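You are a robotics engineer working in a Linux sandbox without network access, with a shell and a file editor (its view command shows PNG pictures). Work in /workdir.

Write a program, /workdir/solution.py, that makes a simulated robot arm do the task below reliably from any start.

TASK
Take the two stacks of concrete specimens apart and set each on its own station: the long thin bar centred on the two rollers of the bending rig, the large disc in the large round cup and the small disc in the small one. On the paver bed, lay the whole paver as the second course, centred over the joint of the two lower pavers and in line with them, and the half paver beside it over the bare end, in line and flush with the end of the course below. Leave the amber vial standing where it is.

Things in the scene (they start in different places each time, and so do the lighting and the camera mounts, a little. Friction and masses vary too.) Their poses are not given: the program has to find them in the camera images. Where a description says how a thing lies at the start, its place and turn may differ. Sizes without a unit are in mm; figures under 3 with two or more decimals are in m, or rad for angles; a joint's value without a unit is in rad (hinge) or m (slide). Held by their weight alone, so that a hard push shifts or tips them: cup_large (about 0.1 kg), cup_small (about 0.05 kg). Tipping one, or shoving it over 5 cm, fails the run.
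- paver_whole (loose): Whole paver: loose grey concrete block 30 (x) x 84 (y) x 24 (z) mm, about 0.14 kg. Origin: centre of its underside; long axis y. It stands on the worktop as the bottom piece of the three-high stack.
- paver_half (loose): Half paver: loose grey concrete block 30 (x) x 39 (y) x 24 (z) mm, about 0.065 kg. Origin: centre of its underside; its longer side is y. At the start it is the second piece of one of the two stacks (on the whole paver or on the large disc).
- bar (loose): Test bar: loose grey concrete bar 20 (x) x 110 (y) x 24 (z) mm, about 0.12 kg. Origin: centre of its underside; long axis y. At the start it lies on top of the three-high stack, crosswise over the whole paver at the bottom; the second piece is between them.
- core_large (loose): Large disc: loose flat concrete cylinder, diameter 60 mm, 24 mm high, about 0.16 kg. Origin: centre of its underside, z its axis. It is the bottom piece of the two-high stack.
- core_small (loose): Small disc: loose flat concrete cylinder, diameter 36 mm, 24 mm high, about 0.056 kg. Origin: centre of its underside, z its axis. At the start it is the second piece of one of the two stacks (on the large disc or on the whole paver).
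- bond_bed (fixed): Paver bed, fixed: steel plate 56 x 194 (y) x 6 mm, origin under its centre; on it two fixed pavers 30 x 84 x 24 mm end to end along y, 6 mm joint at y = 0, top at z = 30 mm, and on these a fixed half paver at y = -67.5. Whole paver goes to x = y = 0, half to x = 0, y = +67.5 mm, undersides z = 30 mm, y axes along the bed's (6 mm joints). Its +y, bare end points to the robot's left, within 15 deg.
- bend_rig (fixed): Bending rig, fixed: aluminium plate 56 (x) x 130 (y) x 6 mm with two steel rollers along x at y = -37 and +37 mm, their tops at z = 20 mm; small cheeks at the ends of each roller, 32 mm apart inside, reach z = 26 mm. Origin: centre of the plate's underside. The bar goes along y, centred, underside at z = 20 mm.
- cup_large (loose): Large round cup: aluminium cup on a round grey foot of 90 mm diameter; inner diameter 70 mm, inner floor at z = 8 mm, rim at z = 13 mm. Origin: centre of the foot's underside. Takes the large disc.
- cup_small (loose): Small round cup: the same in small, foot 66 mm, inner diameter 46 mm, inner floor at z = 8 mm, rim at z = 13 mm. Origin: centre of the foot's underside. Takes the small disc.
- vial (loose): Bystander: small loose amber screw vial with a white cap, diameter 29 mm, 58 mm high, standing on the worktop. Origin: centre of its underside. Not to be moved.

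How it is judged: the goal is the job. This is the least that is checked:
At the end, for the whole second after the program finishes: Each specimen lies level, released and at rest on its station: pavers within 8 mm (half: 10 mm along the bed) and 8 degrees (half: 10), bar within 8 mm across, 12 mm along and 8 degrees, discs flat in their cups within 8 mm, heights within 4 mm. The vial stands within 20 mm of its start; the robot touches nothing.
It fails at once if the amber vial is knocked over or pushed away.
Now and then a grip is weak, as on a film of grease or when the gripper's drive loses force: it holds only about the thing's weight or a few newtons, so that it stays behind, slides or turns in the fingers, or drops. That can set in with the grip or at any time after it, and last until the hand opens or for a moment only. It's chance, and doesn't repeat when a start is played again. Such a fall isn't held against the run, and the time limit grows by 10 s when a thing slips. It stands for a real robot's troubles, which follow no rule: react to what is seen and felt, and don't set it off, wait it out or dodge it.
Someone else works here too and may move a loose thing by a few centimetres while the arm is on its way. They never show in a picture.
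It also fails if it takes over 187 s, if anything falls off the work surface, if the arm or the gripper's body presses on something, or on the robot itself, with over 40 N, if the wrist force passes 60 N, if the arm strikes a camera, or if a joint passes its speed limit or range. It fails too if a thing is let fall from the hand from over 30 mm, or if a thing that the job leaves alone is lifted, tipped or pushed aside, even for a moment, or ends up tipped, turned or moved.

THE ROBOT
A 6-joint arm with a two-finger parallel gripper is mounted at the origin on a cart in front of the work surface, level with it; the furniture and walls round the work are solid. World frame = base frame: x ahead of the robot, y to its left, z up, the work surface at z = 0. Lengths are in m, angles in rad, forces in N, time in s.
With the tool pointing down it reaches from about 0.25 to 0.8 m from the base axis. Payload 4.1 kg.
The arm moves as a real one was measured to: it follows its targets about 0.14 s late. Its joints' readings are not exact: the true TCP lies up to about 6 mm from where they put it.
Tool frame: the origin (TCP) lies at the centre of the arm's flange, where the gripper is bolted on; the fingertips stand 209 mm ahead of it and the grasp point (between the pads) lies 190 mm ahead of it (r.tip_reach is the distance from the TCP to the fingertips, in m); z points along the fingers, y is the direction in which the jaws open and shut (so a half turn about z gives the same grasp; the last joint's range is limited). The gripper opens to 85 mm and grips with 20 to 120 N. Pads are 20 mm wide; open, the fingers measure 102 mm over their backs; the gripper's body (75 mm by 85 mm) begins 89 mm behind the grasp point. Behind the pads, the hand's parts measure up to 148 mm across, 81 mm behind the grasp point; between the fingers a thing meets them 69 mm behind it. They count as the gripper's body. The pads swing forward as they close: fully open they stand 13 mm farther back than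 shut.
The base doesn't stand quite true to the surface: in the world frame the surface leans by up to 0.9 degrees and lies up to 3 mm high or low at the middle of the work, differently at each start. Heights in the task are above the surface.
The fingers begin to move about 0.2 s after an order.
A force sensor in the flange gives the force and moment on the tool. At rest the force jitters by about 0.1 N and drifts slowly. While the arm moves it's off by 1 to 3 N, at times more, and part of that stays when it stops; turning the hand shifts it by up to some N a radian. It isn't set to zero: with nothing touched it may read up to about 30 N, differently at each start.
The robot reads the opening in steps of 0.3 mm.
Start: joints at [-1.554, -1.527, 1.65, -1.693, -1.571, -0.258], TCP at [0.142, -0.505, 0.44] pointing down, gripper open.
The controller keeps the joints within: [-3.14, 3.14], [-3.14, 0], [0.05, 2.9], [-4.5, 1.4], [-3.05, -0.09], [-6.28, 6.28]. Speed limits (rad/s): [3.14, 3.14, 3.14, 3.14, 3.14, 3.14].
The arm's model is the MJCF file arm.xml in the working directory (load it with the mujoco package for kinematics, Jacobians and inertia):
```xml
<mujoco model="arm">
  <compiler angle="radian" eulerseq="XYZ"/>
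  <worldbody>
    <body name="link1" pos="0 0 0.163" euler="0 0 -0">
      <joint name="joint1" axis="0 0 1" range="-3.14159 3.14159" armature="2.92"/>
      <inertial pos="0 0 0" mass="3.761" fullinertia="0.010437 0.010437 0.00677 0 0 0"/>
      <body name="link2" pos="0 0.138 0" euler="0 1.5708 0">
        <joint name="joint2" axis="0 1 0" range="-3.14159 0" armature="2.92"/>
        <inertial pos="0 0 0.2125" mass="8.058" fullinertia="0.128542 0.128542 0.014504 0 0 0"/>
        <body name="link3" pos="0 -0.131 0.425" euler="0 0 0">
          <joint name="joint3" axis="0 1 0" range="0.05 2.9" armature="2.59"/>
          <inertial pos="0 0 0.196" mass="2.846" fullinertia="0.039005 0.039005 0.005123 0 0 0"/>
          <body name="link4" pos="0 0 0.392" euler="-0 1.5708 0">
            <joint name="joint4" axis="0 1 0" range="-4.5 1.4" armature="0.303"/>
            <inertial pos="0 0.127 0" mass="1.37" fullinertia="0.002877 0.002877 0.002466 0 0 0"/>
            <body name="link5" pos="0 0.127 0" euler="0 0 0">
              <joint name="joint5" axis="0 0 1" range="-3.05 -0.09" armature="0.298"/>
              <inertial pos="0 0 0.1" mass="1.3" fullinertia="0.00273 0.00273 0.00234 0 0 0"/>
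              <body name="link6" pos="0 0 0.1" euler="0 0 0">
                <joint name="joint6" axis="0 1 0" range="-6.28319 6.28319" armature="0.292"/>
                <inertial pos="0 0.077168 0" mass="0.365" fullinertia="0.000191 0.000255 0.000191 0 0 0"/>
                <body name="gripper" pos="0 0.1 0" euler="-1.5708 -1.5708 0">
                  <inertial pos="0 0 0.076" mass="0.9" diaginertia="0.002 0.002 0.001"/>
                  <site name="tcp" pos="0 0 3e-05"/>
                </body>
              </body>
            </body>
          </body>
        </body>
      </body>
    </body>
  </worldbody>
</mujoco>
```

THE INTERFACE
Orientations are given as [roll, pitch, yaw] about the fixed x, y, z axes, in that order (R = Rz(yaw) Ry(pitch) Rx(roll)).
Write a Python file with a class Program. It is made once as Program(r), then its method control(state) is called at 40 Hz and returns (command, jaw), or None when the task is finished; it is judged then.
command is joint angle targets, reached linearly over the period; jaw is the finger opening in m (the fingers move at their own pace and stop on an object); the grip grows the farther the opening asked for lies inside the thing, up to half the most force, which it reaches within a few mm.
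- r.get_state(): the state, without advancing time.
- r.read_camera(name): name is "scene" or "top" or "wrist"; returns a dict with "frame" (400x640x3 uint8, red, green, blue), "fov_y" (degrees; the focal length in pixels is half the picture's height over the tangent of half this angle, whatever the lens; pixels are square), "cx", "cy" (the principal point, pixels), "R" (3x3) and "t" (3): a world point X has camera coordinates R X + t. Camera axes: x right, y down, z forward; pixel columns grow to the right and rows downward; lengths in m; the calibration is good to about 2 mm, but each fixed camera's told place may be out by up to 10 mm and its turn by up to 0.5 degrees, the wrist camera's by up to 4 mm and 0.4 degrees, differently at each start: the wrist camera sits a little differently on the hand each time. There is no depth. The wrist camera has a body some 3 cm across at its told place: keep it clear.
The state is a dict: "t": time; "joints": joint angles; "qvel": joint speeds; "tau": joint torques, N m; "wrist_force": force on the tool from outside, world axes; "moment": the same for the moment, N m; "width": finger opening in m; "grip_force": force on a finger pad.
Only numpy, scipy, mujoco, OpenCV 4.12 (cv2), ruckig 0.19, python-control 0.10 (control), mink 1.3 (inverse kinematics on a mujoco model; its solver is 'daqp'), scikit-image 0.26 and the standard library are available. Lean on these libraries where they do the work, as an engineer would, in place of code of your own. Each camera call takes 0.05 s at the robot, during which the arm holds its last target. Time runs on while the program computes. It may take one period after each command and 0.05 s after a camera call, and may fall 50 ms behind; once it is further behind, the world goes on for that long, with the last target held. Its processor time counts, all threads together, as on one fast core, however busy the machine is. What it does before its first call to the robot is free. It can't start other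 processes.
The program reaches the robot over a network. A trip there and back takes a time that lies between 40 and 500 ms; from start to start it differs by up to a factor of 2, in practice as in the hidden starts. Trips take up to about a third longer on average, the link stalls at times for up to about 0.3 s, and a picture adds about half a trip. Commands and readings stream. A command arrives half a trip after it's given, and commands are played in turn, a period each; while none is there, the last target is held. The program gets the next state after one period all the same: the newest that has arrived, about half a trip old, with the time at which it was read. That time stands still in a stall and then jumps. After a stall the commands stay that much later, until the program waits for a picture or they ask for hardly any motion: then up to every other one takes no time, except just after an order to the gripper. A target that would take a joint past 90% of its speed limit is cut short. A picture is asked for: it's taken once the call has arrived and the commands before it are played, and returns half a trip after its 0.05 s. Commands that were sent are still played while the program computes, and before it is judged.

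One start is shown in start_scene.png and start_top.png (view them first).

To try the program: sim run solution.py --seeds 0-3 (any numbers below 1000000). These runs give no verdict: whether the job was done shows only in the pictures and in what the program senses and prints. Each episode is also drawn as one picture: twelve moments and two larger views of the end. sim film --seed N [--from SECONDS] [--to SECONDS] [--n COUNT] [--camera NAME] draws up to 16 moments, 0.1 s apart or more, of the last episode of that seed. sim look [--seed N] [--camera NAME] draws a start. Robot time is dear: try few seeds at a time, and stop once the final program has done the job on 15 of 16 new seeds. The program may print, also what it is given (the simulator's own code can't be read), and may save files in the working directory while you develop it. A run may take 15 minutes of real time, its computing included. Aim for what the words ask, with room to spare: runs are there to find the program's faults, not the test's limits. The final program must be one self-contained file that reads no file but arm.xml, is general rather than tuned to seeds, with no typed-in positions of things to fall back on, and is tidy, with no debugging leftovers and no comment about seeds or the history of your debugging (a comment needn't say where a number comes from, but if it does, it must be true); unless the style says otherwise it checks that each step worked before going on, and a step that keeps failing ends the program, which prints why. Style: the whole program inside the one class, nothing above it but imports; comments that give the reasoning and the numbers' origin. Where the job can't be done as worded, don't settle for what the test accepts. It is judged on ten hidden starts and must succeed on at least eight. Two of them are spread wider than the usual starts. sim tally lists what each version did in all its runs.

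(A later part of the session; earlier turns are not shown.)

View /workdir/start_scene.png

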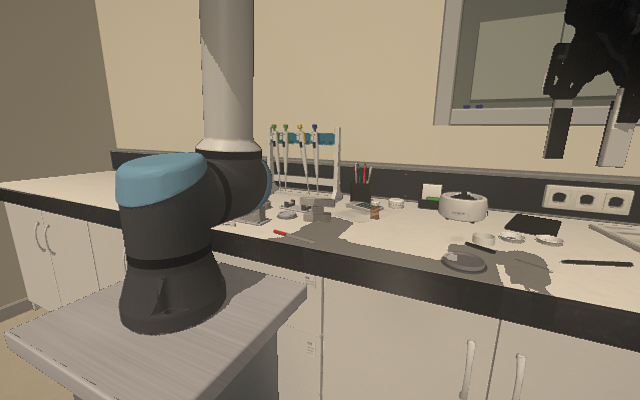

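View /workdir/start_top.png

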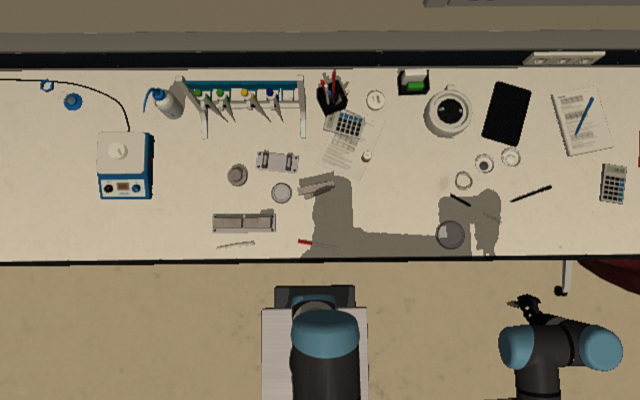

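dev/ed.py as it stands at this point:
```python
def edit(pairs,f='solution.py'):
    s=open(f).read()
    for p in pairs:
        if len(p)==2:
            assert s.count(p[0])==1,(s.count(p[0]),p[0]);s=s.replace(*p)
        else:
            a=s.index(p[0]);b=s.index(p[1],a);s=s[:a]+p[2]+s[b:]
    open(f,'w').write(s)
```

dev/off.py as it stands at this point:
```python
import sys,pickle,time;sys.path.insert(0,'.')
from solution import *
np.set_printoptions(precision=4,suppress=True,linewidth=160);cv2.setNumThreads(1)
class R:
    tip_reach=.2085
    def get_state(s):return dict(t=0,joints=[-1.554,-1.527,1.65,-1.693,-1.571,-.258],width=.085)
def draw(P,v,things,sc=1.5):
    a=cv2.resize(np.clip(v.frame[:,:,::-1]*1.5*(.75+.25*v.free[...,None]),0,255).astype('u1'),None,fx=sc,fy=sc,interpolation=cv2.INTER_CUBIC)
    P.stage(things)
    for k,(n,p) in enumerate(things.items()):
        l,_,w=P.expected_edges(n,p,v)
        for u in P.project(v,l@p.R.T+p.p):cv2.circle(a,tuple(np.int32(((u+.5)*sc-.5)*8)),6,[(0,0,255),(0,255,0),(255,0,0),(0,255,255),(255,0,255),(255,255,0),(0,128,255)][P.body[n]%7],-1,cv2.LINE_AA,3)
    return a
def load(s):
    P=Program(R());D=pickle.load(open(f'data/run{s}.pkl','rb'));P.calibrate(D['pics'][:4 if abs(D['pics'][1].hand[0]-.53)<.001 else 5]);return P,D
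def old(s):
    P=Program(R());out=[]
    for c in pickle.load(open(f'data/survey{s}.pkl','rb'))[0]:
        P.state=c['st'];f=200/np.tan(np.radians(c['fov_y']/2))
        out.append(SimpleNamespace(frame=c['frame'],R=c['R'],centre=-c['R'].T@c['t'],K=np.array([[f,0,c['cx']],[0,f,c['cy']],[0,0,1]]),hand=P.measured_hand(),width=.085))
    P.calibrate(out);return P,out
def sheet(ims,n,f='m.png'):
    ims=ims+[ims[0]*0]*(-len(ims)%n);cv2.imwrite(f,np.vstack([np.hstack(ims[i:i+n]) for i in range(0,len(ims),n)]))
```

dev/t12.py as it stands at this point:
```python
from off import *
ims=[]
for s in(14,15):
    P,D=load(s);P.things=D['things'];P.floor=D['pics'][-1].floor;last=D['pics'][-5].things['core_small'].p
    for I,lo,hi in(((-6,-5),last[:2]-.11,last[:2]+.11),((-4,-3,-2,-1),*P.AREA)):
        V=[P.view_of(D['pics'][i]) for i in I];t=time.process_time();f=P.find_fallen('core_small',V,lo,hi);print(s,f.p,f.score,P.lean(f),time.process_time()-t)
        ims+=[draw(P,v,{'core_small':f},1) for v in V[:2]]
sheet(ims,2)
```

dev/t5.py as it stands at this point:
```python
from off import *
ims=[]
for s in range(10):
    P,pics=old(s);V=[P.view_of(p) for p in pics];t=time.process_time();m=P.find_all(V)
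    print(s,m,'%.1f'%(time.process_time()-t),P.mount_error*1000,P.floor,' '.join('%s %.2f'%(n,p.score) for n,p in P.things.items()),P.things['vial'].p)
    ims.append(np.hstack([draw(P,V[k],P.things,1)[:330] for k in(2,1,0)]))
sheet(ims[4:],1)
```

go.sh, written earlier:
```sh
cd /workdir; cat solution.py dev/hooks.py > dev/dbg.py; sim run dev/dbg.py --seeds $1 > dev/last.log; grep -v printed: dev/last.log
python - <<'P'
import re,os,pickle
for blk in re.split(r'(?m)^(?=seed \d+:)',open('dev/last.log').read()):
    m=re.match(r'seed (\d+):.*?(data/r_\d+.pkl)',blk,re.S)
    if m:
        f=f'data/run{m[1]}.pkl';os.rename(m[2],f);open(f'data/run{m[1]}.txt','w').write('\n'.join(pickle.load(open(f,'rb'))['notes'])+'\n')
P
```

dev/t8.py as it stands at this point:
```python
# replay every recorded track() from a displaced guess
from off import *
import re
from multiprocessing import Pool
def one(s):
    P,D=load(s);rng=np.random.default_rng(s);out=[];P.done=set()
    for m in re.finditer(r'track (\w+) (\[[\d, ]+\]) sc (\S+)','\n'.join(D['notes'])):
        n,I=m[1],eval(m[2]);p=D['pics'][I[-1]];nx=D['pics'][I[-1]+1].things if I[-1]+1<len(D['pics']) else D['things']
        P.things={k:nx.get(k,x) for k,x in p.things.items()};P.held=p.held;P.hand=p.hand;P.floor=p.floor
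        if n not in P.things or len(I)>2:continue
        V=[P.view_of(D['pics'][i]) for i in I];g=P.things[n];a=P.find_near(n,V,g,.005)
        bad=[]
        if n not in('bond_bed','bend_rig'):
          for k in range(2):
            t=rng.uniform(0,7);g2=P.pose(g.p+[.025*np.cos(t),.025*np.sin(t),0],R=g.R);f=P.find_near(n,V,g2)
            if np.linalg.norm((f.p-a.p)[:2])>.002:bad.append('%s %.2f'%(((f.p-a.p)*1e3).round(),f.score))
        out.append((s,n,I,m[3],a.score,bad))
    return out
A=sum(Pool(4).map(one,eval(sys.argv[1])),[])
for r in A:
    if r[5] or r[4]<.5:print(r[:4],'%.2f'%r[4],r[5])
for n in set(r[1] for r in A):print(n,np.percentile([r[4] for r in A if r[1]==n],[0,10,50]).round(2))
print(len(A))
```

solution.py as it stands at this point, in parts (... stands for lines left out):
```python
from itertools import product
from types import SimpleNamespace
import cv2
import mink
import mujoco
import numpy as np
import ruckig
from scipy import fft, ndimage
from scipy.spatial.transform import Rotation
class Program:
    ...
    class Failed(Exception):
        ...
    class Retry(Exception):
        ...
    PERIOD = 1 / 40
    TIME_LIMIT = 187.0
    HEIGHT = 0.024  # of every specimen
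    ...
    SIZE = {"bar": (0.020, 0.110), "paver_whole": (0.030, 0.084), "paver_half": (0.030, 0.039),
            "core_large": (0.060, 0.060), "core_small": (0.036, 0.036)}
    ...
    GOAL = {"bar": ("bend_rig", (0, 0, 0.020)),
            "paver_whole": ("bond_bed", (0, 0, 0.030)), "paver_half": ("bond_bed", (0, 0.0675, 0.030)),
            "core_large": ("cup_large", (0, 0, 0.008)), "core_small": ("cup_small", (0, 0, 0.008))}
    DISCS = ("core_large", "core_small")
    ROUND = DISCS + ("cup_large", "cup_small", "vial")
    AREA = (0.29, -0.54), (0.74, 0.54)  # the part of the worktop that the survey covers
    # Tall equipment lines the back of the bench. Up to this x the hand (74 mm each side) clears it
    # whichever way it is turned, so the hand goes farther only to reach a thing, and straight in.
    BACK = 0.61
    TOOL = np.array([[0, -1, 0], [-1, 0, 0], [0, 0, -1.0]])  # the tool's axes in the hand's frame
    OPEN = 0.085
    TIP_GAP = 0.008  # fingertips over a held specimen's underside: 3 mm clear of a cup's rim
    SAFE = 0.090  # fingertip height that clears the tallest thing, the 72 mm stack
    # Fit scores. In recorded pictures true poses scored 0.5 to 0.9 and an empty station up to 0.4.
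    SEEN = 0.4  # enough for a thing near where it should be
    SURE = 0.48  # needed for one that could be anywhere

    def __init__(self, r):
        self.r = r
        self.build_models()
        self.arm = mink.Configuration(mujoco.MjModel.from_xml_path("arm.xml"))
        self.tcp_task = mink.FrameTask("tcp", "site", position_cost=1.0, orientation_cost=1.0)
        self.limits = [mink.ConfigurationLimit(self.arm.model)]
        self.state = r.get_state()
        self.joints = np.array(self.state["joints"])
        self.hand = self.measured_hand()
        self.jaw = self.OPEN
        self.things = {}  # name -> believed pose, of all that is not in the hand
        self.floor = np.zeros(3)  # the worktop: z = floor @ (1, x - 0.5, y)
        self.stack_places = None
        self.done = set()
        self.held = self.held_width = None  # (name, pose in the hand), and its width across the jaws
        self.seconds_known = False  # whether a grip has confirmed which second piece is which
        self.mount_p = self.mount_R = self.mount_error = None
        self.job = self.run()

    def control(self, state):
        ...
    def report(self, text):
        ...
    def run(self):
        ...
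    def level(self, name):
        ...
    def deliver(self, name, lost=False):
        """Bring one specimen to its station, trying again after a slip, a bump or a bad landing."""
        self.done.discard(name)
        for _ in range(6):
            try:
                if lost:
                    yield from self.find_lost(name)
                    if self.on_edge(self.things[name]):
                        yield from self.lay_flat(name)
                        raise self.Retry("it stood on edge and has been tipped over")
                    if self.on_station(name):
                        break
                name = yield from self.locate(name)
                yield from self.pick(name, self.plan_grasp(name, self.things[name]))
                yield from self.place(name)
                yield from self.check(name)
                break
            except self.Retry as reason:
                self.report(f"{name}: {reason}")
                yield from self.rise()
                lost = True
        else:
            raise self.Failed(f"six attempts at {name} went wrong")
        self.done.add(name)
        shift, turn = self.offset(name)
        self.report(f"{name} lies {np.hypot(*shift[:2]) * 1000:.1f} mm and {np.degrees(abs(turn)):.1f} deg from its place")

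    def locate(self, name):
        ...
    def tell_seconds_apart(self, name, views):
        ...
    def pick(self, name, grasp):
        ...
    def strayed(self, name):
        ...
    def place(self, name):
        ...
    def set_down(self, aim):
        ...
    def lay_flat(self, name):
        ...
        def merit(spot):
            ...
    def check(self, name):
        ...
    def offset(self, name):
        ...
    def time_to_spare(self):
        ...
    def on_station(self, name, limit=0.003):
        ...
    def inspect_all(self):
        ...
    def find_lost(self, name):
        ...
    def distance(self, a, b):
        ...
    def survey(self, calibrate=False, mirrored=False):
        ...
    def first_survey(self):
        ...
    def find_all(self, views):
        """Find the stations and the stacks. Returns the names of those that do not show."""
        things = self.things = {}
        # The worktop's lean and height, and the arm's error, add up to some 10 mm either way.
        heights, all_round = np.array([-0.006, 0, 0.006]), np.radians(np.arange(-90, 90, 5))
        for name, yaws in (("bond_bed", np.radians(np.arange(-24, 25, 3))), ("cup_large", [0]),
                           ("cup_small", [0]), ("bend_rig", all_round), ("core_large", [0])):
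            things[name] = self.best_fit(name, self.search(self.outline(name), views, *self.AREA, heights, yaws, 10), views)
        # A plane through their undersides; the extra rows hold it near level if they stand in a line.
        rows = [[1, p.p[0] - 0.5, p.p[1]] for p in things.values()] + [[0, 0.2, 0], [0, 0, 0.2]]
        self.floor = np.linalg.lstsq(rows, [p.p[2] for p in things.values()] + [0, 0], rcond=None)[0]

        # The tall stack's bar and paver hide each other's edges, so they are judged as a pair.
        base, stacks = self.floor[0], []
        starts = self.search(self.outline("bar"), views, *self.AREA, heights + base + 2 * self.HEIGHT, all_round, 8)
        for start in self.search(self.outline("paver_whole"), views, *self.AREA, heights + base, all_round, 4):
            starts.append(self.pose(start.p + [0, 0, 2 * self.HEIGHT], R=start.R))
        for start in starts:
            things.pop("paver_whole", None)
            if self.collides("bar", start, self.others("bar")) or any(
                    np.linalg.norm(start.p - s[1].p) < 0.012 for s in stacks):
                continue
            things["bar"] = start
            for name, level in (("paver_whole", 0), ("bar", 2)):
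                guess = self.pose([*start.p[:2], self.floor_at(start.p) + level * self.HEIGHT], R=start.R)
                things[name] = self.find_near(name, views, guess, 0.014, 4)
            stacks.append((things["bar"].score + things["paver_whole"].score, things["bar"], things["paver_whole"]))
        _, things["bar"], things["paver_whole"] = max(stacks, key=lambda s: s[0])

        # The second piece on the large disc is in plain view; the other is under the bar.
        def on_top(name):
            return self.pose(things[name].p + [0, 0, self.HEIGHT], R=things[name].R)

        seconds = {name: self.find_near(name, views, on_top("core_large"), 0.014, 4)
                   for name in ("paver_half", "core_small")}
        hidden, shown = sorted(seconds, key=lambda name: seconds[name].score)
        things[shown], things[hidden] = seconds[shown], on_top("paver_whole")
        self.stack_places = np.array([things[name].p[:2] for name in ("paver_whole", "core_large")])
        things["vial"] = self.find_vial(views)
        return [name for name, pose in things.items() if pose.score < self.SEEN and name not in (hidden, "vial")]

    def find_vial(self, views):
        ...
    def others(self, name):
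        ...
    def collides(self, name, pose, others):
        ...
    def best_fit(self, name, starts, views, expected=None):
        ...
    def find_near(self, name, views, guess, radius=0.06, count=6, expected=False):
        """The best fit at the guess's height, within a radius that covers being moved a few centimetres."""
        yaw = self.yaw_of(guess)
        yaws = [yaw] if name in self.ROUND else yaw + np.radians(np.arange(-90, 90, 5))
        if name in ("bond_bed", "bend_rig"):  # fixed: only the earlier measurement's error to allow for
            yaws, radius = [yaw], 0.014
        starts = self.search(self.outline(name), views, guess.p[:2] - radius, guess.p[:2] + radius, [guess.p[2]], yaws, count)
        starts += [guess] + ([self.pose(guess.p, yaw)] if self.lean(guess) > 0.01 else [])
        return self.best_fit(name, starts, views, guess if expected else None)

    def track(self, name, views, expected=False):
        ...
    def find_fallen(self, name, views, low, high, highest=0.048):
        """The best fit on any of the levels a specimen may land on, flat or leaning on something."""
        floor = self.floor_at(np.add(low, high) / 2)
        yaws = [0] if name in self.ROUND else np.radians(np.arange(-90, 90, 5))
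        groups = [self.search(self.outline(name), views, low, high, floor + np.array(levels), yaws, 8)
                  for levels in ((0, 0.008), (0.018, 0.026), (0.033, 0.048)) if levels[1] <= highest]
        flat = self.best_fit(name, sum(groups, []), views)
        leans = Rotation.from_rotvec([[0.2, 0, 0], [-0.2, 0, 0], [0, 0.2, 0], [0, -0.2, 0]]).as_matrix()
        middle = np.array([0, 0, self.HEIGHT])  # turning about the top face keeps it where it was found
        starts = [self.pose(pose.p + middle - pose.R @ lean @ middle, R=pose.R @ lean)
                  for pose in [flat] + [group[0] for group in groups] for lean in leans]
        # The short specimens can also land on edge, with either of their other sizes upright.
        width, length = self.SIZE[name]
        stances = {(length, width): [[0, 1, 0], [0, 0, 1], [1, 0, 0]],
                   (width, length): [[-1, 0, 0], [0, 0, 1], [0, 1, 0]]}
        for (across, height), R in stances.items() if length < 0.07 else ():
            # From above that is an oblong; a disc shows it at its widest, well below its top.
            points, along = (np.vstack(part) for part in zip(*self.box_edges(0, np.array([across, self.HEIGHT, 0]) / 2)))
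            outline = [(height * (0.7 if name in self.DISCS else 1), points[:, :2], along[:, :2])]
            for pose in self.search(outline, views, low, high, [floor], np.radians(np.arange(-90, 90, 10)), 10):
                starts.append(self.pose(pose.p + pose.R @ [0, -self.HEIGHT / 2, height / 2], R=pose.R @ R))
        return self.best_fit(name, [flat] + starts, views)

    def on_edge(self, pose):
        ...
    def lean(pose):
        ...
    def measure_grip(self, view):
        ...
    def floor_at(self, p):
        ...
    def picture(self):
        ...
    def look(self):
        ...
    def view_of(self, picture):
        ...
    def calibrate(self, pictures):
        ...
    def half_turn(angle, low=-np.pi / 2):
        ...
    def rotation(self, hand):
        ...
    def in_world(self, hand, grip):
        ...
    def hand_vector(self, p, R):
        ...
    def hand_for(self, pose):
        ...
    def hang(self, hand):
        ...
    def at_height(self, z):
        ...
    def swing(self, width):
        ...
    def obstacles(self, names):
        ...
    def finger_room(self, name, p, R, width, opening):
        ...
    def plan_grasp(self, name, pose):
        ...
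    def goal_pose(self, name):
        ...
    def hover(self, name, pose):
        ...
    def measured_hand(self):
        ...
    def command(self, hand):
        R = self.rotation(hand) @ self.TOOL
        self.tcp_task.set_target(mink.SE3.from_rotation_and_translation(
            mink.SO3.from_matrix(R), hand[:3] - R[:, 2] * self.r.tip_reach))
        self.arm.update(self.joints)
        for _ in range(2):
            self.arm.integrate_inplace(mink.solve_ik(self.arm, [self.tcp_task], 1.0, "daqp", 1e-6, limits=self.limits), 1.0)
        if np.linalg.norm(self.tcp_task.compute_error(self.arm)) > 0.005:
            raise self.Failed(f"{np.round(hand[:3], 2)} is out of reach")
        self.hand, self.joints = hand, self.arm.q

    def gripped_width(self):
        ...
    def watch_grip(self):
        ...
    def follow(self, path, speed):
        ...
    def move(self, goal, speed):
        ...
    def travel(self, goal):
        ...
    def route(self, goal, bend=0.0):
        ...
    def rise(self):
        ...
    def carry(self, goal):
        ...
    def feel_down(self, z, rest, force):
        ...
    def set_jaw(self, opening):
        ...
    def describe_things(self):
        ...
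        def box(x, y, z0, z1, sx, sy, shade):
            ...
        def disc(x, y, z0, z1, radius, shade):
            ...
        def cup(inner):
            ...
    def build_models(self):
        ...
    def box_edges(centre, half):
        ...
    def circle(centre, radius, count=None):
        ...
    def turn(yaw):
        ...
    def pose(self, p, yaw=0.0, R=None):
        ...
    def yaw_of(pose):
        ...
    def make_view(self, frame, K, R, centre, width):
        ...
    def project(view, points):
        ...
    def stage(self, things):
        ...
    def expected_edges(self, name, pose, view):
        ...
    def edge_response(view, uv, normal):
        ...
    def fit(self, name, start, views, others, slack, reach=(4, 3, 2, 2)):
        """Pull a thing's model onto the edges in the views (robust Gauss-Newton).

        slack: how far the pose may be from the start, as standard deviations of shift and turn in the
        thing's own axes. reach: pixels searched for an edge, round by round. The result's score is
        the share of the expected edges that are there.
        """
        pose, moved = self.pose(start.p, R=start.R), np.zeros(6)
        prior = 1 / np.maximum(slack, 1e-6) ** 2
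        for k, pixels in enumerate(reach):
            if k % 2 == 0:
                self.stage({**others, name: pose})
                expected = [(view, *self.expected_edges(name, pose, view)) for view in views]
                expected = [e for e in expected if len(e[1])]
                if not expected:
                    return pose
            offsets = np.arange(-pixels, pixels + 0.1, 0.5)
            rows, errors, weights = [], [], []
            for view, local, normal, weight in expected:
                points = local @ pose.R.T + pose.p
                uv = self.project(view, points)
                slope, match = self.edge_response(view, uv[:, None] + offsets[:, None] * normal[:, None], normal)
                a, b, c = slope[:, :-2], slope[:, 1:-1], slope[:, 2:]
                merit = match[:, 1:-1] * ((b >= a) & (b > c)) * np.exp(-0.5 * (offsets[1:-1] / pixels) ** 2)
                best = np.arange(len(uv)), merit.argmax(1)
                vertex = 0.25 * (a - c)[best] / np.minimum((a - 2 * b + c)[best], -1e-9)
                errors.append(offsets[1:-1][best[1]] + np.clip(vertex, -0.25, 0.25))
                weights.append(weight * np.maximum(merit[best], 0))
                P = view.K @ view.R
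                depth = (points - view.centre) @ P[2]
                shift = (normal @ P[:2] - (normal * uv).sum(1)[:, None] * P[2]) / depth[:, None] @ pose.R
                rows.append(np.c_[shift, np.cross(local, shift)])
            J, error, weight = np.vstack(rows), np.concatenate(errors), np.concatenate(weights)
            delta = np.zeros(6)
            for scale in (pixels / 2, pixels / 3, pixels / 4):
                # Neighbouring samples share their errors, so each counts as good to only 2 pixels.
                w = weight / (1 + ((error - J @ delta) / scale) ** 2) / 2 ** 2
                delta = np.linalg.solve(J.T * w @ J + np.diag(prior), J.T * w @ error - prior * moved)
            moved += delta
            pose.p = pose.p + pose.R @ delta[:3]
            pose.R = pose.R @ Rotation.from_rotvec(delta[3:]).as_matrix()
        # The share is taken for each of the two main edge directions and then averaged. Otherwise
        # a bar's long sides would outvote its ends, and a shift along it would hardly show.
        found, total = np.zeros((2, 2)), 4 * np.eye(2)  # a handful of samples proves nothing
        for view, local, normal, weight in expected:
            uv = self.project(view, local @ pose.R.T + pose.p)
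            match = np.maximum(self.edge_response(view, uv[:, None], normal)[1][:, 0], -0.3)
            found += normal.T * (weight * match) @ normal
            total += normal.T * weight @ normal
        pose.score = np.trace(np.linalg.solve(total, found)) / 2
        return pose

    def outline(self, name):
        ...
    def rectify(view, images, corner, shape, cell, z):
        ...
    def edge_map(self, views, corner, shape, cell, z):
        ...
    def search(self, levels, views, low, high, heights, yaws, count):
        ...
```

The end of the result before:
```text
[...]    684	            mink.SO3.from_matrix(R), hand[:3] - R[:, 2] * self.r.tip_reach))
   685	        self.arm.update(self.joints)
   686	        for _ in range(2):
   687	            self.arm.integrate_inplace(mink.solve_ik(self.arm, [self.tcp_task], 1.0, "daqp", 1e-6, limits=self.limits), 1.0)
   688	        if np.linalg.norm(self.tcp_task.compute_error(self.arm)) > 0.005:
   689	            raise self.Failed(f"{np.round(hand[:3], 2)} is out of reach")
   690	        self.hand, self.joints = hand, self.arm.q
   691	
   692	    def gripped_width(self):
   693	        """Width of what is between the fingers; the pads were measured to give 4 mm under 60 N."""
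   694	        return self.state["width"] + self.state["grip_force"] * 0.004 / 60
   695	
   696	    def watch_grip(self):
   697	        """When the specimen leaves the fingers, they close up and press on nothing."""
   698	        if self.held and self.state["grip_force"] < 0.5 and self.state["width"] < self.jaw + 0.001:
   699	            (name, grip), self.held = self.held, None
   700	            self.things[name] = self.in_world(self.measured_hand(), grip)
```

```bash
cd /workdir; cat > dev/e12.py <<'EOF'
from ed import edit
edit([
('''        self.report(f"{name} lies {np.hypot(*shift[:2]) * 1000:.1f} mm and {np.degrees(abs(turn)):.1f} deg from its place")''',
'''        millimetres, degrees = np.hypot(*shift[:2]) * 1000, np.degrees(abs(turn))
        self.report(f"{name} lies {millimetres:.1f} mm and {degrees:.1f} deg from its place")'''),
("        starts = self.search(self.outline(name), views, guess.p[:2] - radius, guess.p[:2] + radius, [guess.p[2]], yaws, count)\n",
"        low, high = guess.p[:2] - radius, guess.p[:2] + radius\n        starts = self.search(self.outline(name), views, low, high, [guess.p[2]], yaws, count)\n"),
("            points, along = (np.vstack(part) for part in zip(*self.box_edges(0, np.array([across, self.HEIGHT, 0]) / 2)))\n",
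"            points, along = map(np.vstack, zip(*self.box_edges(0, np.array([across, self.HEIGHT, 0]) / 2)))\n"),
("""            self.arm.integrate_inplace(mink.solve_ik(self.arm, [self.tcp_task], 1.0, "daqp", 1e-6, limits=self.limits), 1.0)\n""",
"""            step = mink.solve_ik(self.arm, [self.tcp_task], 1.0, "daqp", 1e-6, limits=self.limits)\n            self.arm.integrate_inplace(step, 1.0)\n"""),
("        _, things[\"bar\"], things[\"paver_whole\"] = max","        if not stacks:\n            return [\"bar\"]\n        _, things[\"bar\"], things[\"paver_whole\"] = max"),
("        self.stack_places = None\n","        self.stack_places = None  # where the two stacks stood at the start\n"),
])
EOF
python dev/e12.py; awk 'length>120{print FILENAME": "FNR": "$0}' solution.py; sed -n 258,470p solution.py; sim run solution.py --seeds 200-203
```

```text
solution.py: 376:             things[name] = self.best_fit(name, self.search(self.outline(name), views, *self.AREA, heights, yaws, 10), views)
        R, middle = self.turn(yaw), pose.p + axis * self.HEIGHT / 2
        width, _, height = np.ptp(self.edges[name][0] @ pose.R.T @ R, axis=0)
        # The pads must reach just past a disc's widest point, and that suits the half paver too.
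        p, opening = middle - [0, 0, 0.003 + self.swing(width)], min(width + 0.020, self.OPEN)
        hand = np.r_[p, 0, 0, yaw]
        yield from self.travel(np.r_[p[:2], self.floor_at(p) + self.SAFE, hand[3:]])
        yield from self.pick(name, SimpleNamespace(
            hand=hand, width=width, opening=opening, top=middle[2] + height / 2,
            room=self.finger_room(name, p, R, width, opening), grip=self.pose(R.T @ (pose.p - p), R=R.T @ pose.R)))
        # The hand leans towards +y, away from its camera, and needs about 0.1 m of room on that side.
        points = self.obstacles(self.things)[:, :2]

        def merit(spot):
            room = min(np.linalg.norm(points - spot - [0, y], axis=1).min() for y in (0, 0.04, 0.08))
            return min(room, 0.09) - 0.03 * np.linalg.norm(spot - p[:2])

        spot = max(map(np.array, product(np.arange(0.42, 0.6, 0.02), np.arange(-0.34, 0.31, 0.02))), key=merit)
        aim = np.r_[spot, 0, np.radians(-48), 0, 0]
        aim[2] = self.floor_at(spot) + self.hang(aim)
        yield from self.carry(np.r_[spot, aim[2] + 0.015, 0, 0, 0])
        yield from self.set_down(aim)

    def check(self, name):
        yield from self.rise()
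        view = yield from self.look()
        self.track(self.GOAL[name][0], [view])
        if self.track(name, [view], expected=True).score < self.SEEN:
            raise self.Retry("not seen on its station")
        if not self.on_station(name):
            raise self.Retry("not set down truly")

    def offset(self, name):
        """A specimen's shift from its place (in the station's axes) and its turn from it."""
        station, place = self.GOAL[name]
        pose, base = self.things[name], self.things[station]
        turn = 0.0 if name in self.DISCS else self.half_turn(self.yaw_of(pose) - self.yaw_of(base))
        return base.R.T @ (pose.p - base.p) - place, turn

    def time_to_spare(self):
        """Seconds left over once the waiting specimens are delivered, at the usual 20 s each."""
        return self.TIME_LIMIT - self.state["t"] - 20 * (len(self.SIZE) - len(self.done))

    def on_station(self, name, limit=0.003):
        """Within half a 6 mm joint of its place; within 6 mm if there is no time to do it again."""
        if self.time_to_spare() < 5:
            limit = 0.006
        shift, turn = self.offset(name)
        return bool(np.hypot(*shift[:2]) < limit and abs(shift[2]) < 0.009 and abs(turn) < np.radians(4)
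                    and self.lean(self.things[name]) < np.radians(4))

    def inspect_all(self):
        """A last look at everything, time allowing. Returns the specimens that seem to have moved since."""
        if self.time_to_spare() < 20:
            return []
        views, doubtful = (yield from self.survey()), []
        for name, (station, _) in self.GOAL.items():
            self.track(station, views)
            if self.track(name, views, expected=True).score < self.SEEN or not self.on_station(name, 0.006):
                doubtful.append(name)
        return doubtful

    def find_lost(self, name):
        """Find a specimen that may have fallen: round where it was last known, then anywhere."""
        last, station = self.things.pop(name).p, self.GOAL[name][0]
        self.jaw = self.OPEN
        for last_try in (False, True):
            views, x = [], min(last[0] + 0.04, self.BACK)
            for dx, dy in ((-0.09, 0.07), (0, -0.01)):
                yield from self.travel([x + dx, last[1] + dy, self.floor_at(last) + 0.14, 0, 0, 0])
                views.append((yield from self.look()))
            # What it fell on may have been shifted, and would mislead the search if believed wrongly.
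            for other, pose in list(self.things.items()):
                if np.linalg.norm((pose.p - last)[:2]) < (0.15 if other == station else 0.09):
                    found = self.find_near(other, views, pose, expected=True)
                    if found.score > self.SURE:
                        self.things[other] = found
            pose = self.find_fallen(name, views, last[:2] - 0.11, last[:2] + 0.11)
            if pose.score > self.SURE:
                self.things[name] = pose
                return
            if not last_try:
                last = self.find_fallen(name, (yield from self.survey()), *self.AREA, highest=0.008).p
        raise self.Failed(f"{name} cannot be found lying in a way that the hand can deal with")

    def distance(self, a, b):
        return np.linalg.norm((self.things[a].p - self.things[b].p)[:2])

    # ------------------------------------------------------------------ finding things

    def survey(self, calibrate=False, mirrored=False):
        """Five overlapping pictures from 0.5 m up, the camera's wide side along the worktop.

        They zigzag, because the fingers hide the front of the bench from a view that takes in its back.
        """
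        pictures, stops = [], list(enumerate(np.linspace(-0.32, 0.32, 5)))
        self.jaw = self.OPEN
        for i, y in stops if self.hand[1] < 0 else stops[::-1]:
            yield from self.travel([0.46 if (i + mirrored) % 2 else 0.54, y, 0.31, 0, 0, np.pi / 2])
            pictures.append((yield from self.picture()))
        if calibrate:
            self.calibrate(pictures)
        return [self.view_of(picture) for picture in pictures]

    def first_survey(self):
        for attempt in range(2):
            views = yield from self.survey(calibrate=attempt == 0, mirrored=attempt == 1)
            missing = self.find_all(views)
            if not missing:
                return
        raise self.Failed(f"cannot find {', '.join(missing)}")

    def find_all(self, views):
        """Find the stations and the stacks. Returns the names of those that do not show."""
        things = self.things = {}
        # The worktop's lean and height, and the arm's error, add up to some 10 mm either way.
        heights, all_round = np.array([-0.006, 0, 0.006]), np.radians(np.arange(-90, 90, 5))
        for name, yaws in (("bond_bed", np.radians(np.arange(-24, 25, 3))), ("cup_large", [0]),
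                           ("cup_small", [0]), ("bend_rig", all_round), ("core_large", [0])):
            things[name] = self.best_fit(name, self.search(self.outline(name), views, *self.AREA, heights, yaws, 10), views)
        # A plane through their undersides; the extra rows hold it near level if they stand in a line.
        rows = [[1, p.p[0] - 0.5, p.p[1]] for p in things.values()] + [[0, 0.2, 0], [0, 0, 0.2]]
        self.floor = np.linalg.lstsq(rows, [p.p[2] for p in things.values()] + [0, 0], rcond=None)[0]

        # The tall stack's bar and paver hide each other's edges, so they are judged as a pair.
        base, stacks = self.floor[0], []
        starts = self.search(self.outline("bar"), views, *self.AREA, heights + base + 2 * self.HEIGHT, all_round, 8)
        for start in self.search(self.outline("paver_whole"), views, *self.AREA, heights + base, all_round, 4):
            starts.append(self.pose(start.p + [0, 0, 2 * self.HEIGHT], R=start.R))
        for start in starts:
            things.pop("paver_whole", None)
            if self.collides("bar", start, self.others("bar")) or any(
                    np.linalg.norm(start.p - s[1].p) < 0.012 for s in stacks):
                continue
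            things["bar"] = start
            for name, level in (("paver_whole", 0), ("bar", 2)):
                guess = self.pose([*start.p[:2], self.floor_at(start.p) + level * self.HEIGHT], R=start.R)
                things[name] = self.find_near(name, views, guess, 0.014, 4)
            stacks.append((things["bar"].score + things["paver_whole"].score, things["bar"], things["paver_whole"]))
        if not stacks:
            return ["bar"]
        _, things["bar"], things["paver_whole"] = max(stacks, key=lambda s: s[0])

        # The second piece on the large disc is in plain view; the other is under the bar.
        def on_top(name):
            return self.pose(things[name].p + [0, 0, self.HEIGHT], R=things[name].R)

        seconds = {name: self.find_near(name, views, on_top("core_large"), 0.014, 4)
                   for name in ("paver_half", "core_small")}
        hidden, shown = sorted(seconds, key=lambda name: seconds[name].score)
        things[shown], things[hidden] = seconds[shown], on_top("paver_whole")
        self.stack_places = np.array([things[name].p[:2] for name in ("paver_whole", "core_large")])
        things["vial"] = self.find_vial(views)
        return [name for name, pose in things.items() if pose.score < self.SEEN and name not in (hidden, "vial")]

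    def find_vial(self, views):
        """The most amber spot (red over green over blue) away from the other things."""
        cell, low = 0.002, np.array(self.AREA[0])
        shape = tuple(((self.AREA[1] - low) / cell).astype(int)[::-1])
        total, seen = np.zeros(shape), np.zeros(shape)
        for view in views:
            colour = np.log(cv2.blur(view.frame, (3, 3)).astype(np.float32) + 10)
            red, green, blue = cv2.split(colour - np.median(colour[:250:4, ::4], axis=(0, 1)))
            amber = np.maximum(np.minimum(red - green, green - blue), 0)
            amber, free = self.rectify(view, (amber, view.free), low, shape, cell, self.floor[0] + 0.02)
            total += amber * free
            seen += free
        taken = np.zeros(shape, np.uint8)
        for name, pose in self.things.items():
            points = (self.edges[name][0] @ pose.R.T + pose.p)[:, :2]
            cv2.fillConvexPoly(taken, cv2.convexHull(np.int32((points - low) / cell)), 1)
        amber = ndimage.gaussian_filter(total / (seen + 0.5), 3) * ~ndimage.binary_dilation(taken, iterations=8)
        p = low + cell * np.array(np.unravel_index(amber.argmax(), shape))[::-1]
        spot = self.pose([*p, self.floor_at(p)])
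        found = self.find_near("vial", views, spot, 0.01)
        return found if found.score > self.SEEN else spot

    def others(self, name):
        """All that may hide or back the named thing in a picture."""
        things = {n: pose for n, pose in self.things.items() if n != name}
        if self.held and self.held[0] != name:
            things[self.held[0]] = self.in_world(self.hand, self.held[1])
        return things

    def collides(self, name, pose, others):
        """Whether a thing at this pose would lie well inside another, as a look-alike match does."""
        self.stage({**others, name: pose})
        body = self.scene.geom_bodyid - 1
        near = [self.body[n] for n, other in others.items() if np.linalg.norm(other.p - pose.p) < 0.17]
        first = np.flatnonzero(body == self.body[name])[0]
        return any(mujoco.mj_geomDistance(self.scene, self.scene_data, first, g, 0.01, None) < -0.008
                   for g in np.flatnonzero(np.isin(body, near)))

    def best_fit(self, name, starts, views, expected=None):
        """The best of the fits from several starts. One at the expected pose, if any, has a head start."""
        others, fits = self.others(name), []
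        for start in starts:
            # It may shift and turn about the vertical; only one that starts out leaning may tilt.
            up, flat = np.abs(start.R[2]), self.lean(start) < 0.01
            turn = np.full(3, 0.1) if up.max() < 0.9999 else 0.1 * up * (not flat or name not in self.ROUND)
            pose = self.fit(name, start, views, others, np.r_[0.005 - 0.002 * up, turn])
            # Not lying flat is rare and can be bent to fit stray edges, so it has to fit clearly better.
            merit = pose.score - (0 if flat else 0.08)
            if expected is not None and pose.score > self.SEEN and np.linalg.norm(pose.p - expected.p) < 0.007:
                merit += 0.15
            fits.append((merit, pose))
        fits.sort(key=lambda fit: -fit[0])
        return next((pose for _, pose in fits if not self.collides(name, pose, others)), self.pose(starts[0].p))

    def find_near(self, name, views, guess, radius=0.06, count=6, expected=False):
        """The best fit at the guess's height, within a radius that covers being moved a few centimetres."""
        yaw = self.yaw_of(guess)
        yaws = [yaw] if name in self.ROUND else yaw + np.radians(np.arange(-90, 90, 5))
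        if name in ("bond_bed", "bend_rig"):  # fixed: only the earlier measurement's error to allow for
seed 200: ran (119.16 s, 3.57 s of it while the program computed)
  peaks (forces smoothed over 0.04 s; joint_speed as a share of its limit): {'wrist_N': 24.87, 'joint_speed': 0.53}
  printed:
      29.7 s  bar lies 0.4 mm and 0.2 deg from its place
      48.9 s  paver_half lies 0.4 mm and 0.5 deg from its place
      67.9 s  core_small lies 0.6 mm and 0.0 deg from its place
      88.7 s  paver_whole lies 0.1 mm and 0.0 deg from its place
     107.7 s  core_large lies 0.2 mm and 0.0 deg from its place
     117.0 s  finished: all five specimens seen on their stations
seed 201: ran (112.7 s, 4.2 s of it while the program computed)
  peaks (forces smoothed over 0.04 s; joint_speed as a share of its limit): {'wrist_N': 15.46, 'joint_speed': 0.34}
  printed:
      29.2 s  bar lies 0.7 mm and 0.2 deg from its place
      48.0 s  paver_half lies 0.7 mm and 0.3 deg from its place
      65.2 s  core_small lies 0.4 mm and 0.0 deg from its place
      84.7 s  paver_whole lies 1.0 mm and 0.3 deg from its place
     101.2 s  core_large lies 0.6 mm and 0.0 deg from its place
     110.5 s  finished: all five specimens seen on their stations
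seed 202: ran (125.6 s, 4.33 s of it while the program computed)
  peaks (forces smoothed over 0.04 s; joint_speed as a share of its limit): {'wrist_N': 24.64, 'joint_speed': 0.35}
  printed:
      31.2 s  bar lies 0.6 mm and 0.3 deg from its place
      52.5 s  paver_half lies 0.1 mm and 0.0 deg from its place
      71.2 s  core_small lies 0.2 mm and 0.0 deg from its place
      91.8 s  paver_whole lies 0.2 mm and 0.2 deg from its place
     113.1 s  core_large lies 0.2 mm and 0.0 deg from its place
     123.2 s  finished: all five specimens seen on their stations
seed 203: ran (141.33 s, 4.93 s of it while the program computed)
  peaks (forces smoothed over 0.04 s; joint_speed as a share of its limit): {'wrist_N': 18.14, 'joint_speed': 0.5}; upsets: ['cup_large was moved 23 mm at 14.0 s']
  printed:
      22.8 s  bar: it slipped out of the fingers
      44.5 s  bar lies 0.3 mm and 0.1 deg from its place
      60.7 s  paver_half lies 0.3 mm and 0.1 deg from its place
      76.5 s  core_small lies 0.7 mm and 0.0 deg from its place
      92.7 s  paver_whole lies 0.7 mm and 0.2 deg from its place
     104.3 s  cup_large has moved
     111.3 s  core_large: not seen on its station
     130.1 s  core_large lies 0.4 mm and 0.0 deg from its place
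     139.1 s  finished: all five specimens seen on their stations
seed 200 drawn, picture: /workdir/pics/film_51_200.png
seed 201 drawn, picture: /workdir/pics/film_51_201.png
seed 202 drawn, picture: /workdir/pics/film_51_202.png
seed 203 drawn, picture: /workdir/pics/film_51_203.png
4 run
```

```bash
cd /workdir; sim film --seed 203 --from 100 --to 130 --n 16 --camera wrist
```

```text
picture: /workdir/pics/part_3_203.png
```

View /workdir/pics/part_3_203.png

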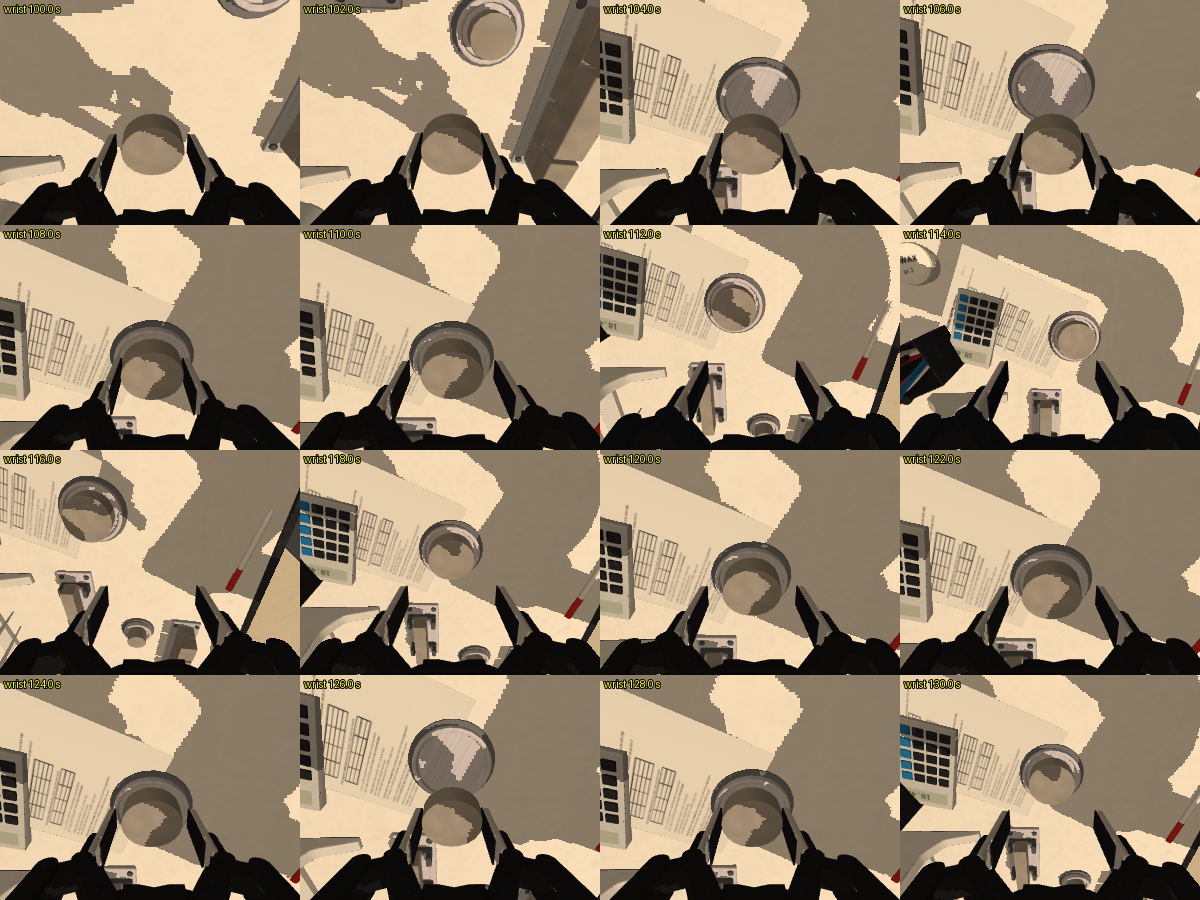

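```bash
cd /workdir; bash dev/go.sh 203 | head -14; grep -E "track|feel" data/run203.txt | tail -42 | head -34
```

```text
seed 203: ran (108.85 s, 4.78 s of it while the program computed)
  peaks (forces smoothed over 0.04 s; joint_speed as a share of its limit): {'wrist_N': 17.52, 'joint_speed': 0.57}; upsets: ['cup_large was moved 23 mm at 14.0 s']
      27.2 s  bar lies 0.5 mm and 0.1 deg from its place
      43.6 s  paver_half lies 0.4 mm and 0.1 deg from its place
      59.3 s  core_small lies 0.9 mm and 0.0 deg from its place
      75.6 s  paver_whole lies 0.8 mm and 0.1 deg from its place
      87.2 s  cup_large has moved
      93.9 s  core_large: not seen on its station
     106.3 s  finished: all five specimens seen on their stations
    data/r_82139351.pkl
seed 203 drawn, picture: /workdir/pics/film_52_203.png
1 run
  25.1   feel True from 12.0 end 10.3 above limit
  27.2   track bend_rig [8] sc 0.68 d [-0.  -0.4 -1.3] yaw -1.2
  27.2   track bar [8] sc 0.68 d [-0.1  0.2 -2.2] yaw -1.4
  29.1   track paver_half [9] sc 0.68 d [ 1.4 -0.6 -0.5] yaw -5.4
  30.6   track paver_half [9, 10] sc 0.69 d [-0.1 -0.  -0. ] yaw -5.3
  33.6   feel False from 5.0 end 0.0 above limit
  37.4   track bond_bed [11] sc 0.73 d [ 0.8 -0.6  2.5] yaw -6.5
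  41.5   feel True from 12.0 end 4.5 above limit
  43.6   track bond_bed [12] sc 0.74 d [-0.  -0.4 -0.6] yaw -6.6
  43.6   track paver_half [12] sc 0.74 d [-0.1 -0.1 -0. ] yaw -6.7
  45.6   track core_small [13] sc 0.69 d [ 1.7  0.4 -2.1] yaw -6.8
  47.0   track core_small [13, 14] sc 0.58 d [ 0.1 -0.1  1.5] yaw -6.8
  49.9   feel False from 5.0 end 0.0 above limit
  54.4   track cup_small [15] sc 0.72 d [ 0.1 -0.3  0.1] yaw 0.0
  57.1   feel True from 12.0 end 9.5 above limit
  59.3   track cup_small [16] sc 0.68 d [-0.1 -0.4  0. ] yaw 0.0
  59.3   track core_small [16] sc 0.69 d [ 0.1  0.4 -1.7] yaw 0.0
  60.9   track paver_whole [17] sc 0.79 d [-1.9 -0.2 -2.4] yaw -7.2
  62.4   track paver_whole [17, 18] sc 0.79 d [ 0.3 -0.   0.4] yaw -6.9
  65.6   feel False from 5.0 end 0.0 above limit
  70.3   track bond_bed [19] sc 0.67 d [ 0.  -0.3  0.2] yaw -6.5
  73.5   feel True from 12.0 end 7.2 above limit
  75.6   track bond_bed [20] sc 0.71 d [ 0.  -0.3  0.2] yaw -6.5
  75.6   track paver_whole [20] sc 0.62 d [-0.3  0.4 -1. ] yaw -6.4
  77.2   track core_large [21] sc 0.79 d [-0.2  0.8 -2. ] yaw 0.0
  78.6   track core_large [21, 22] sc 0.80 d [-0.8 -0.5  1.3] yaw 0.0
  81.8   feel False from 5.0 end 0.0 above limit
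  87.2   track cup_large [23] sc 0.64 d [-11.6  19.1  -1.5] yaw 0.0
  88.5   track cup_large [24] sc 0.69 d [ 0.3 -0.   0.1] yaw 0.0
  91.7   feel True from 12.0 end 7.8 above limit
  93.9   track cup_large [25] sc 0.65 d [-0.1 -0.  -0.3] yaw 0.0
  93.9   track core_large [25] sc 0.36 d [-0.3  0.5 -1.7] yaw 0.0
 106.3   track bend_rig [28, 29, 30, 31, 32] sc 0.70 d [0.4 0.5 1.8] yaw -1.4
 106.3   track bar [28, 29, 30, 31, 32] sc 0.58 d [0.8 0.8 0.4] yaw -1.3
```

```bash
cd /workdir; cat > dev/t13.py <<'E'
from off import *
import re,glob,off
from multiprocessing import Pool
src=open('solution.py').read();old='np.maximum(self.edge_response(view, uv[:, None], normal)[1][:, 0], -0.3)'
def one(a):
    s,new=a;g={};exec(src.replace(old,new),g);off.Program=g['Program'];P,D=off.load(s);T=[];A=[];W=[];rng=np.random.default_rng(s)
    N=4 if abs(D['pics'][1].hand[0]-.53)<.001 else 5;notes='\n'.join(D['notes'])
    for m in re.finditer(r'track (\w+) (\[[\d, ]+\]) sc (\S+)',notes):
        n,I=m[1],eval(m[2]);p=D['pics'][I[-1]];nx=D['pics'][I[-1]+1].things if I[-1]+1<len(D['pics']) else D['things']
        P.things={k:nx.get(k,x) for k,x in p.things.items()};P.held=p.held;P.hand=p.hand;P.floor=p.floor
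        if n not in P.things or len(I)>2 or n not in nx or np.linalg.norm(nx[n].p-p.things[n].p)>.04:continue
        V=[P.view_of(D['pics'][i]) for i in I];q=P.things[n];a=P.best_fit(n,[q],V)
        if a.score<.3:continue
        T.append(a.score)
        if n in('bond_bed','bend_rig'):continue
        t=rng.uniform(0,7);f=P.find_near(n,V,P.pose(q.p+[.025*np.cos(t),.025*np.sin(t),0],R=q.R));W.append(np.linalg.norm((f.p-a.p)[:2])>.002)
    P.held=None;V=[P.view_of(p) for p in D['pics'][:N]]
    for n in P.GOAL:
        P.things=dict(D['pics'][N].things);P.things.pop(n);A.append(P.best_fit(n,[P.goal_pose(n)],V).score)
    return T,A,W
S=[int(f[8:-4]) for f in glob.glob('data/run*.pkl')];e='self.edge_response(view, uv[:, None], normal)[1][:, 0]'
for new in(old,f'np.maximum({e},0)',f'np.maximum({e},-.25*{e})',f'np.maximum({e},-.5*{e})'):
    r=Pool(4).map(one,[(s,new) for s in S]);T,A,W=(np.concatenate(x) for x in zip(*r))
    print(len(T),'true',np.percentile(T,[0,1,5,50]).round(2),'absent',np.percentile(A,[50,90,100]).round(2),'wrong',W.sum(),len(W))
E
python dev/t13.py
```

```text
428 true [0.35 0.51 0.6  0.76] absent [0.13 0.36 0.49] wrong 12 311
428 true [0.38 0.56 0.63 0.77] absent [0.17 0.38 0.48] wrong 12 311
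428 true [0.39 0.57 0.65 0.78] absent [0.21 0.39 0.49] wrong 12 311
428 true [0.4  0.58 0.66 0.79] absent [0.24 0.4  0.5 ] wrong 12 311
```

```bash
cd /workdir; python - <<'E'
import sys;sys.path.insert(0,'dev')
from ed import edit
edit([("            match = np.maximum(self.edge_response(view, uv[:, None], normal)[1][:, 0], -0.3)\n","            match = self.edge_response(view, uv[:, None], normal)[1][:, 0]\n            match = np.maximum(match, -0.25 * match)  # a shadow can swap an edge's light and dark sides\n"),
("            things[name] = self.best_fit(name, self.search(self.outline(name), views, *self.AREA, heights, yaws, 10), views)\n","            starts = self.search(self.outline(name), views, *self.AREA, heights, yaws, 10)\n            things[name] = self.best_fit(name, starts, views)\n")])
s=open('dev/t8.py').read().replace("if n not in P.things or len(I)>2:continue","if n not in P.things or len(I)>2 or n not in nx or np.linalg.norm(nx[n].p-p.things[n].p)>.04:continue").replace("out.append((s,n,I,m[3],a.score,bad))","a.score>.3 and out.append((s,n,I,m[3],a.score,bad))")
open('dev/t8.py','w').write(s)
E
python dev/t8.py "[int(f[3:-4]) for f in __import__('os').listdir('data') if f[:3]=='run' and f[-1]=='l']"
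```

```text
(12, 'bar', [8], '0.76') 0.79 ['[1. 2. 1.] 0.69', '[1. 2. 1.] 0.69']
(7, 'paver_whole', [4], '0.47') 0.70 ['[-20. -11.   1.] 0.44', '[-11.   9.   1.] 0.47']
(7, 'paver_half', [11], '0.67') 0.69 ['[ -4. -47.   0.] 0.53']
(118, 'bar', [8], '0.75') 0.75 ['[  2. -12.   0.] 0.59']
(15, 'paver_whole', [25], '0.74') 0.74 ['[ 1.  3. -0.] 0.43']
(11, 'cup_small', [14, 15], '0.96') 0.96 ['[-4. -3.  1.] 0.49']
(11, 'paver_whole', [24], '0.83') 0.82 ['[-1. -4.  0.] 0.69', '[-1. -4.  0.] 0.69']
(8, 'paver_whole', [4], '0.55') 0.77 ['[13. -2. -0.] 0.53', '[15. 37. -0.] 0.63']
(8, 'paver_whole', [4, 5], '0.54') 0.81 ['[ 2. 48. -1.] 0.46', '[ 2. 48. -1.] 0.46']
(5, 'paver_whole', [4], '0.50') 0.75 ['[14. -3.  0.] 0.66', '[ 12. -18.  -0.] 0.69']
(5, 'paver_whole', [4, 5], '0.49') 0.76 ['[-4. -0. -1.] 0.41', '[-4. -0. -1.] 0.41']
(14, 'paver_whole', [24], '0.66') 0.66 ['[ 1. -5.  1.] 0.39']
(10, 'core_large', [24], '0.84') 0.85 ['[-2.  8.  0.] 0.46', '[-2.  8.  0.] 0.47']
(6, 'paver_whole', [4], '0.41') 0.44 ['[24. 34. -0.] 0.56', '[24. 35. -0.] 0.56']
(6, 'paver_whole', [4, 5], '0.37') 0.50 ['[ -1. -12.   0.] 0.45']
bar [0.58 0.68 0.76]
cup_small [0.65 0.76 0.87]
paver_half [0.59 0.66 0.73]
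bond_bed [0.66 0.74 0.79]
core_small [0.55 0.61 0.73]
bend_rig [0.66 0.69 0.72]
paver_whole [0.44 0.66 0.79]
core_large [0.64 0.72 0.81]
cup_large [0.71 0.77 0.88]
428
```

```bash
cd /workdir; cat > dev/e13.py <<'EOF'
from ed import edit
edit([
("        return self.best_fit(name, starts, views, guess if expected else None)\n",'''        favoured = guess if expected else None
        best = self.best_fit(name, starts, views, favoured)
        return self.best_fit(name, self.around(best), views, favoured) if radius > 0.02 else best

    def around(self, pose):
        """Fresh starts round a fit, which may have locked on to an edge parallel to the right one."""
        shifts = [(0, 0, 0)] + [r * self.turn(a)[0] for r in (0.004, 0.010) for a in np.arange(8) * np.pi / 4]
        return [self.pose(pose.p + pose.R @ shift, R=pose.R) for shift in shifts]
'''),
("        flat = self.best_fit(name, sum(groups, []), views)\n","        flat = self.best_fit(name, self.around(self.best_fit(name, sum(groups, []), views)), views)\n"),
("true poses scored 0.5 to 0.9 and an empty station up to 0.4.","99 % of true poses scored over 0.55, and nine in ten empty\n    # stations under 0.4."),
("SURE = 0.48","SURE = 0.5"),
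])
EOF
python dev/e13.py; time python dev/t8.py "[int(f[3:-4]) for f in __import__('os').listdir('data') if f[:3]=='run' and f[-1]=='l']" | grep -v "whole', \[4"; python dev/t12.py;python dev/t5.py | cut -d']' -f1,4|cut -c1-150
```

```text
(12, 'bar', [8], '0.76') 0.79 ['[ 0.  2. -0.] 0.70', '[ 0.  2. -0.] 0.70']
(7, 'paver_half', [11], '0.67') 0.69 ['[-13. -46.   0.] 0.66']
(11, 'paver_whole', [24], '0.83') 0.82 ['[-1. -3. -0.] 0.69', '[-1. -3. -0.] 0.69']
(1, 'paver_whole', [21], '0.46') 0.59 ['[-8. -2. -0.] 0.61', '[-8. -2. -0.] 0.61']
(10, 'core_large', [24], '0.84') 0.85 ['[-2.  8.  0.] 0.47', '[-2.  8.  0.] 0.47']
core_large [0.64 0.72 0.81]
bar [0.58 0.68 0.76]
paver_whole [0.44 0.66 0.79]
cup_large [0.71 0.77 0.88]
core_small [0.55 0.61 0.73]
bond_bed [0.66 0.74 0.79]
bend_rig [0.66 0.69 0.72]
paver_half [0.59 0.66 0.73]
cup_small [0.65 0.76 0.87]
428
14 [ 0.5351 -0.0175  0.0115] 0.7124043921612135 0.0 0.171382296
14 [ 0.5362 -0.0182  0.0115] 0.6266991041349981 0.0 0.4672354510000001
15 [ 0.3331 -0.4772  0.0001] 0.0 0.0 0.021622947999999864
15 [ 0.4412 -0.3667  0.0058] 0.757302665031401 0.0 0.49378029999999984
0 [] bond_bed 0.77 cup_large 0.86 cup_small 0.84 bend_rig 0.74 core_large 0.82 bar 0.69 paver_whole 0.75 paver_half 0.77 core_small 0.00 vial 0.63 [0.
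1 [] bond_bed 0.80 cup_large 0.88 cup_small 0.81 bend_rig 0.78 core_large 0.80 bar 0.79 paver_whole 0.71 core_small 0.78 paver_half 0.00 vial 0.64 [0.
2 [] bond_bed 0.78 cup_large 0.87 cup_small 0.92 bend_rig 0.73 core_large 0.83 bar 0.82 paver_whole 0.83 core_small 0.80 paver_half 0.00 vial 0.57 [0.
3 [] bond_bed 0.78 cup_large 0.85 cup_small 0.89 bend_rig 0.83 core_large 0.86 bar 0.76 paver_whole 0.74 core_small 0.72 paver_half 0.00 vial 0.65 [ 0
4 [] bond_bed 0.76 cup_large 0.84 cup_small 0.88 bend_rig 0.74 core_large 0.83 bar 0.67 paver_whole 0.75 paver_half 0.83 core_small 0.00 vial 0.62 [ 0
5 [] bond_bed 0.76 cup_large 0.87 cup_small 0.91 bend_rig 0.77 core_large 0.82 bar 0.86 paver_whole 0.71 core_small 0.86 paver_half 0.00 vial 0.53 [0.
6 [] bond_bed 0.69 cup_large 0.86 cup_small 0.81 bend_rig 0.79 core_large 0.84 bar 0.68 paver_whole 0.72 paver_half 0.73 core_small 0.00 vial 0.57 [0.
7 [] bond_bed 0.76 cup_large 0.84 cup_small 0.82 bend_rig 0.74 core_large 0.78 bar 0.65 paver_whole 0.71 core_small 0.83 paver_half 0.00 vial 0.56 [ 0
8 [] bond_bed 0.80 cup_large 0.86 cup_small 0.83 bend_rig 0.82 core_large 0.87 bar 0.83 paver_whole 0.84 core_small 0.84 paver_half 0.00 vial 0.61 [ 0
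9 [] bond_bed 0.72 cup_large 0.87 cup_small 0.88 bend_rig 0.72 core_large 0.85 bar 0.85 paver_whole 0.74 core_small 0.81 paver_half 0.00 vial 0.57 [ 0

real	0m18.981s
user	0m56.494s
sys	0m0.357s
```

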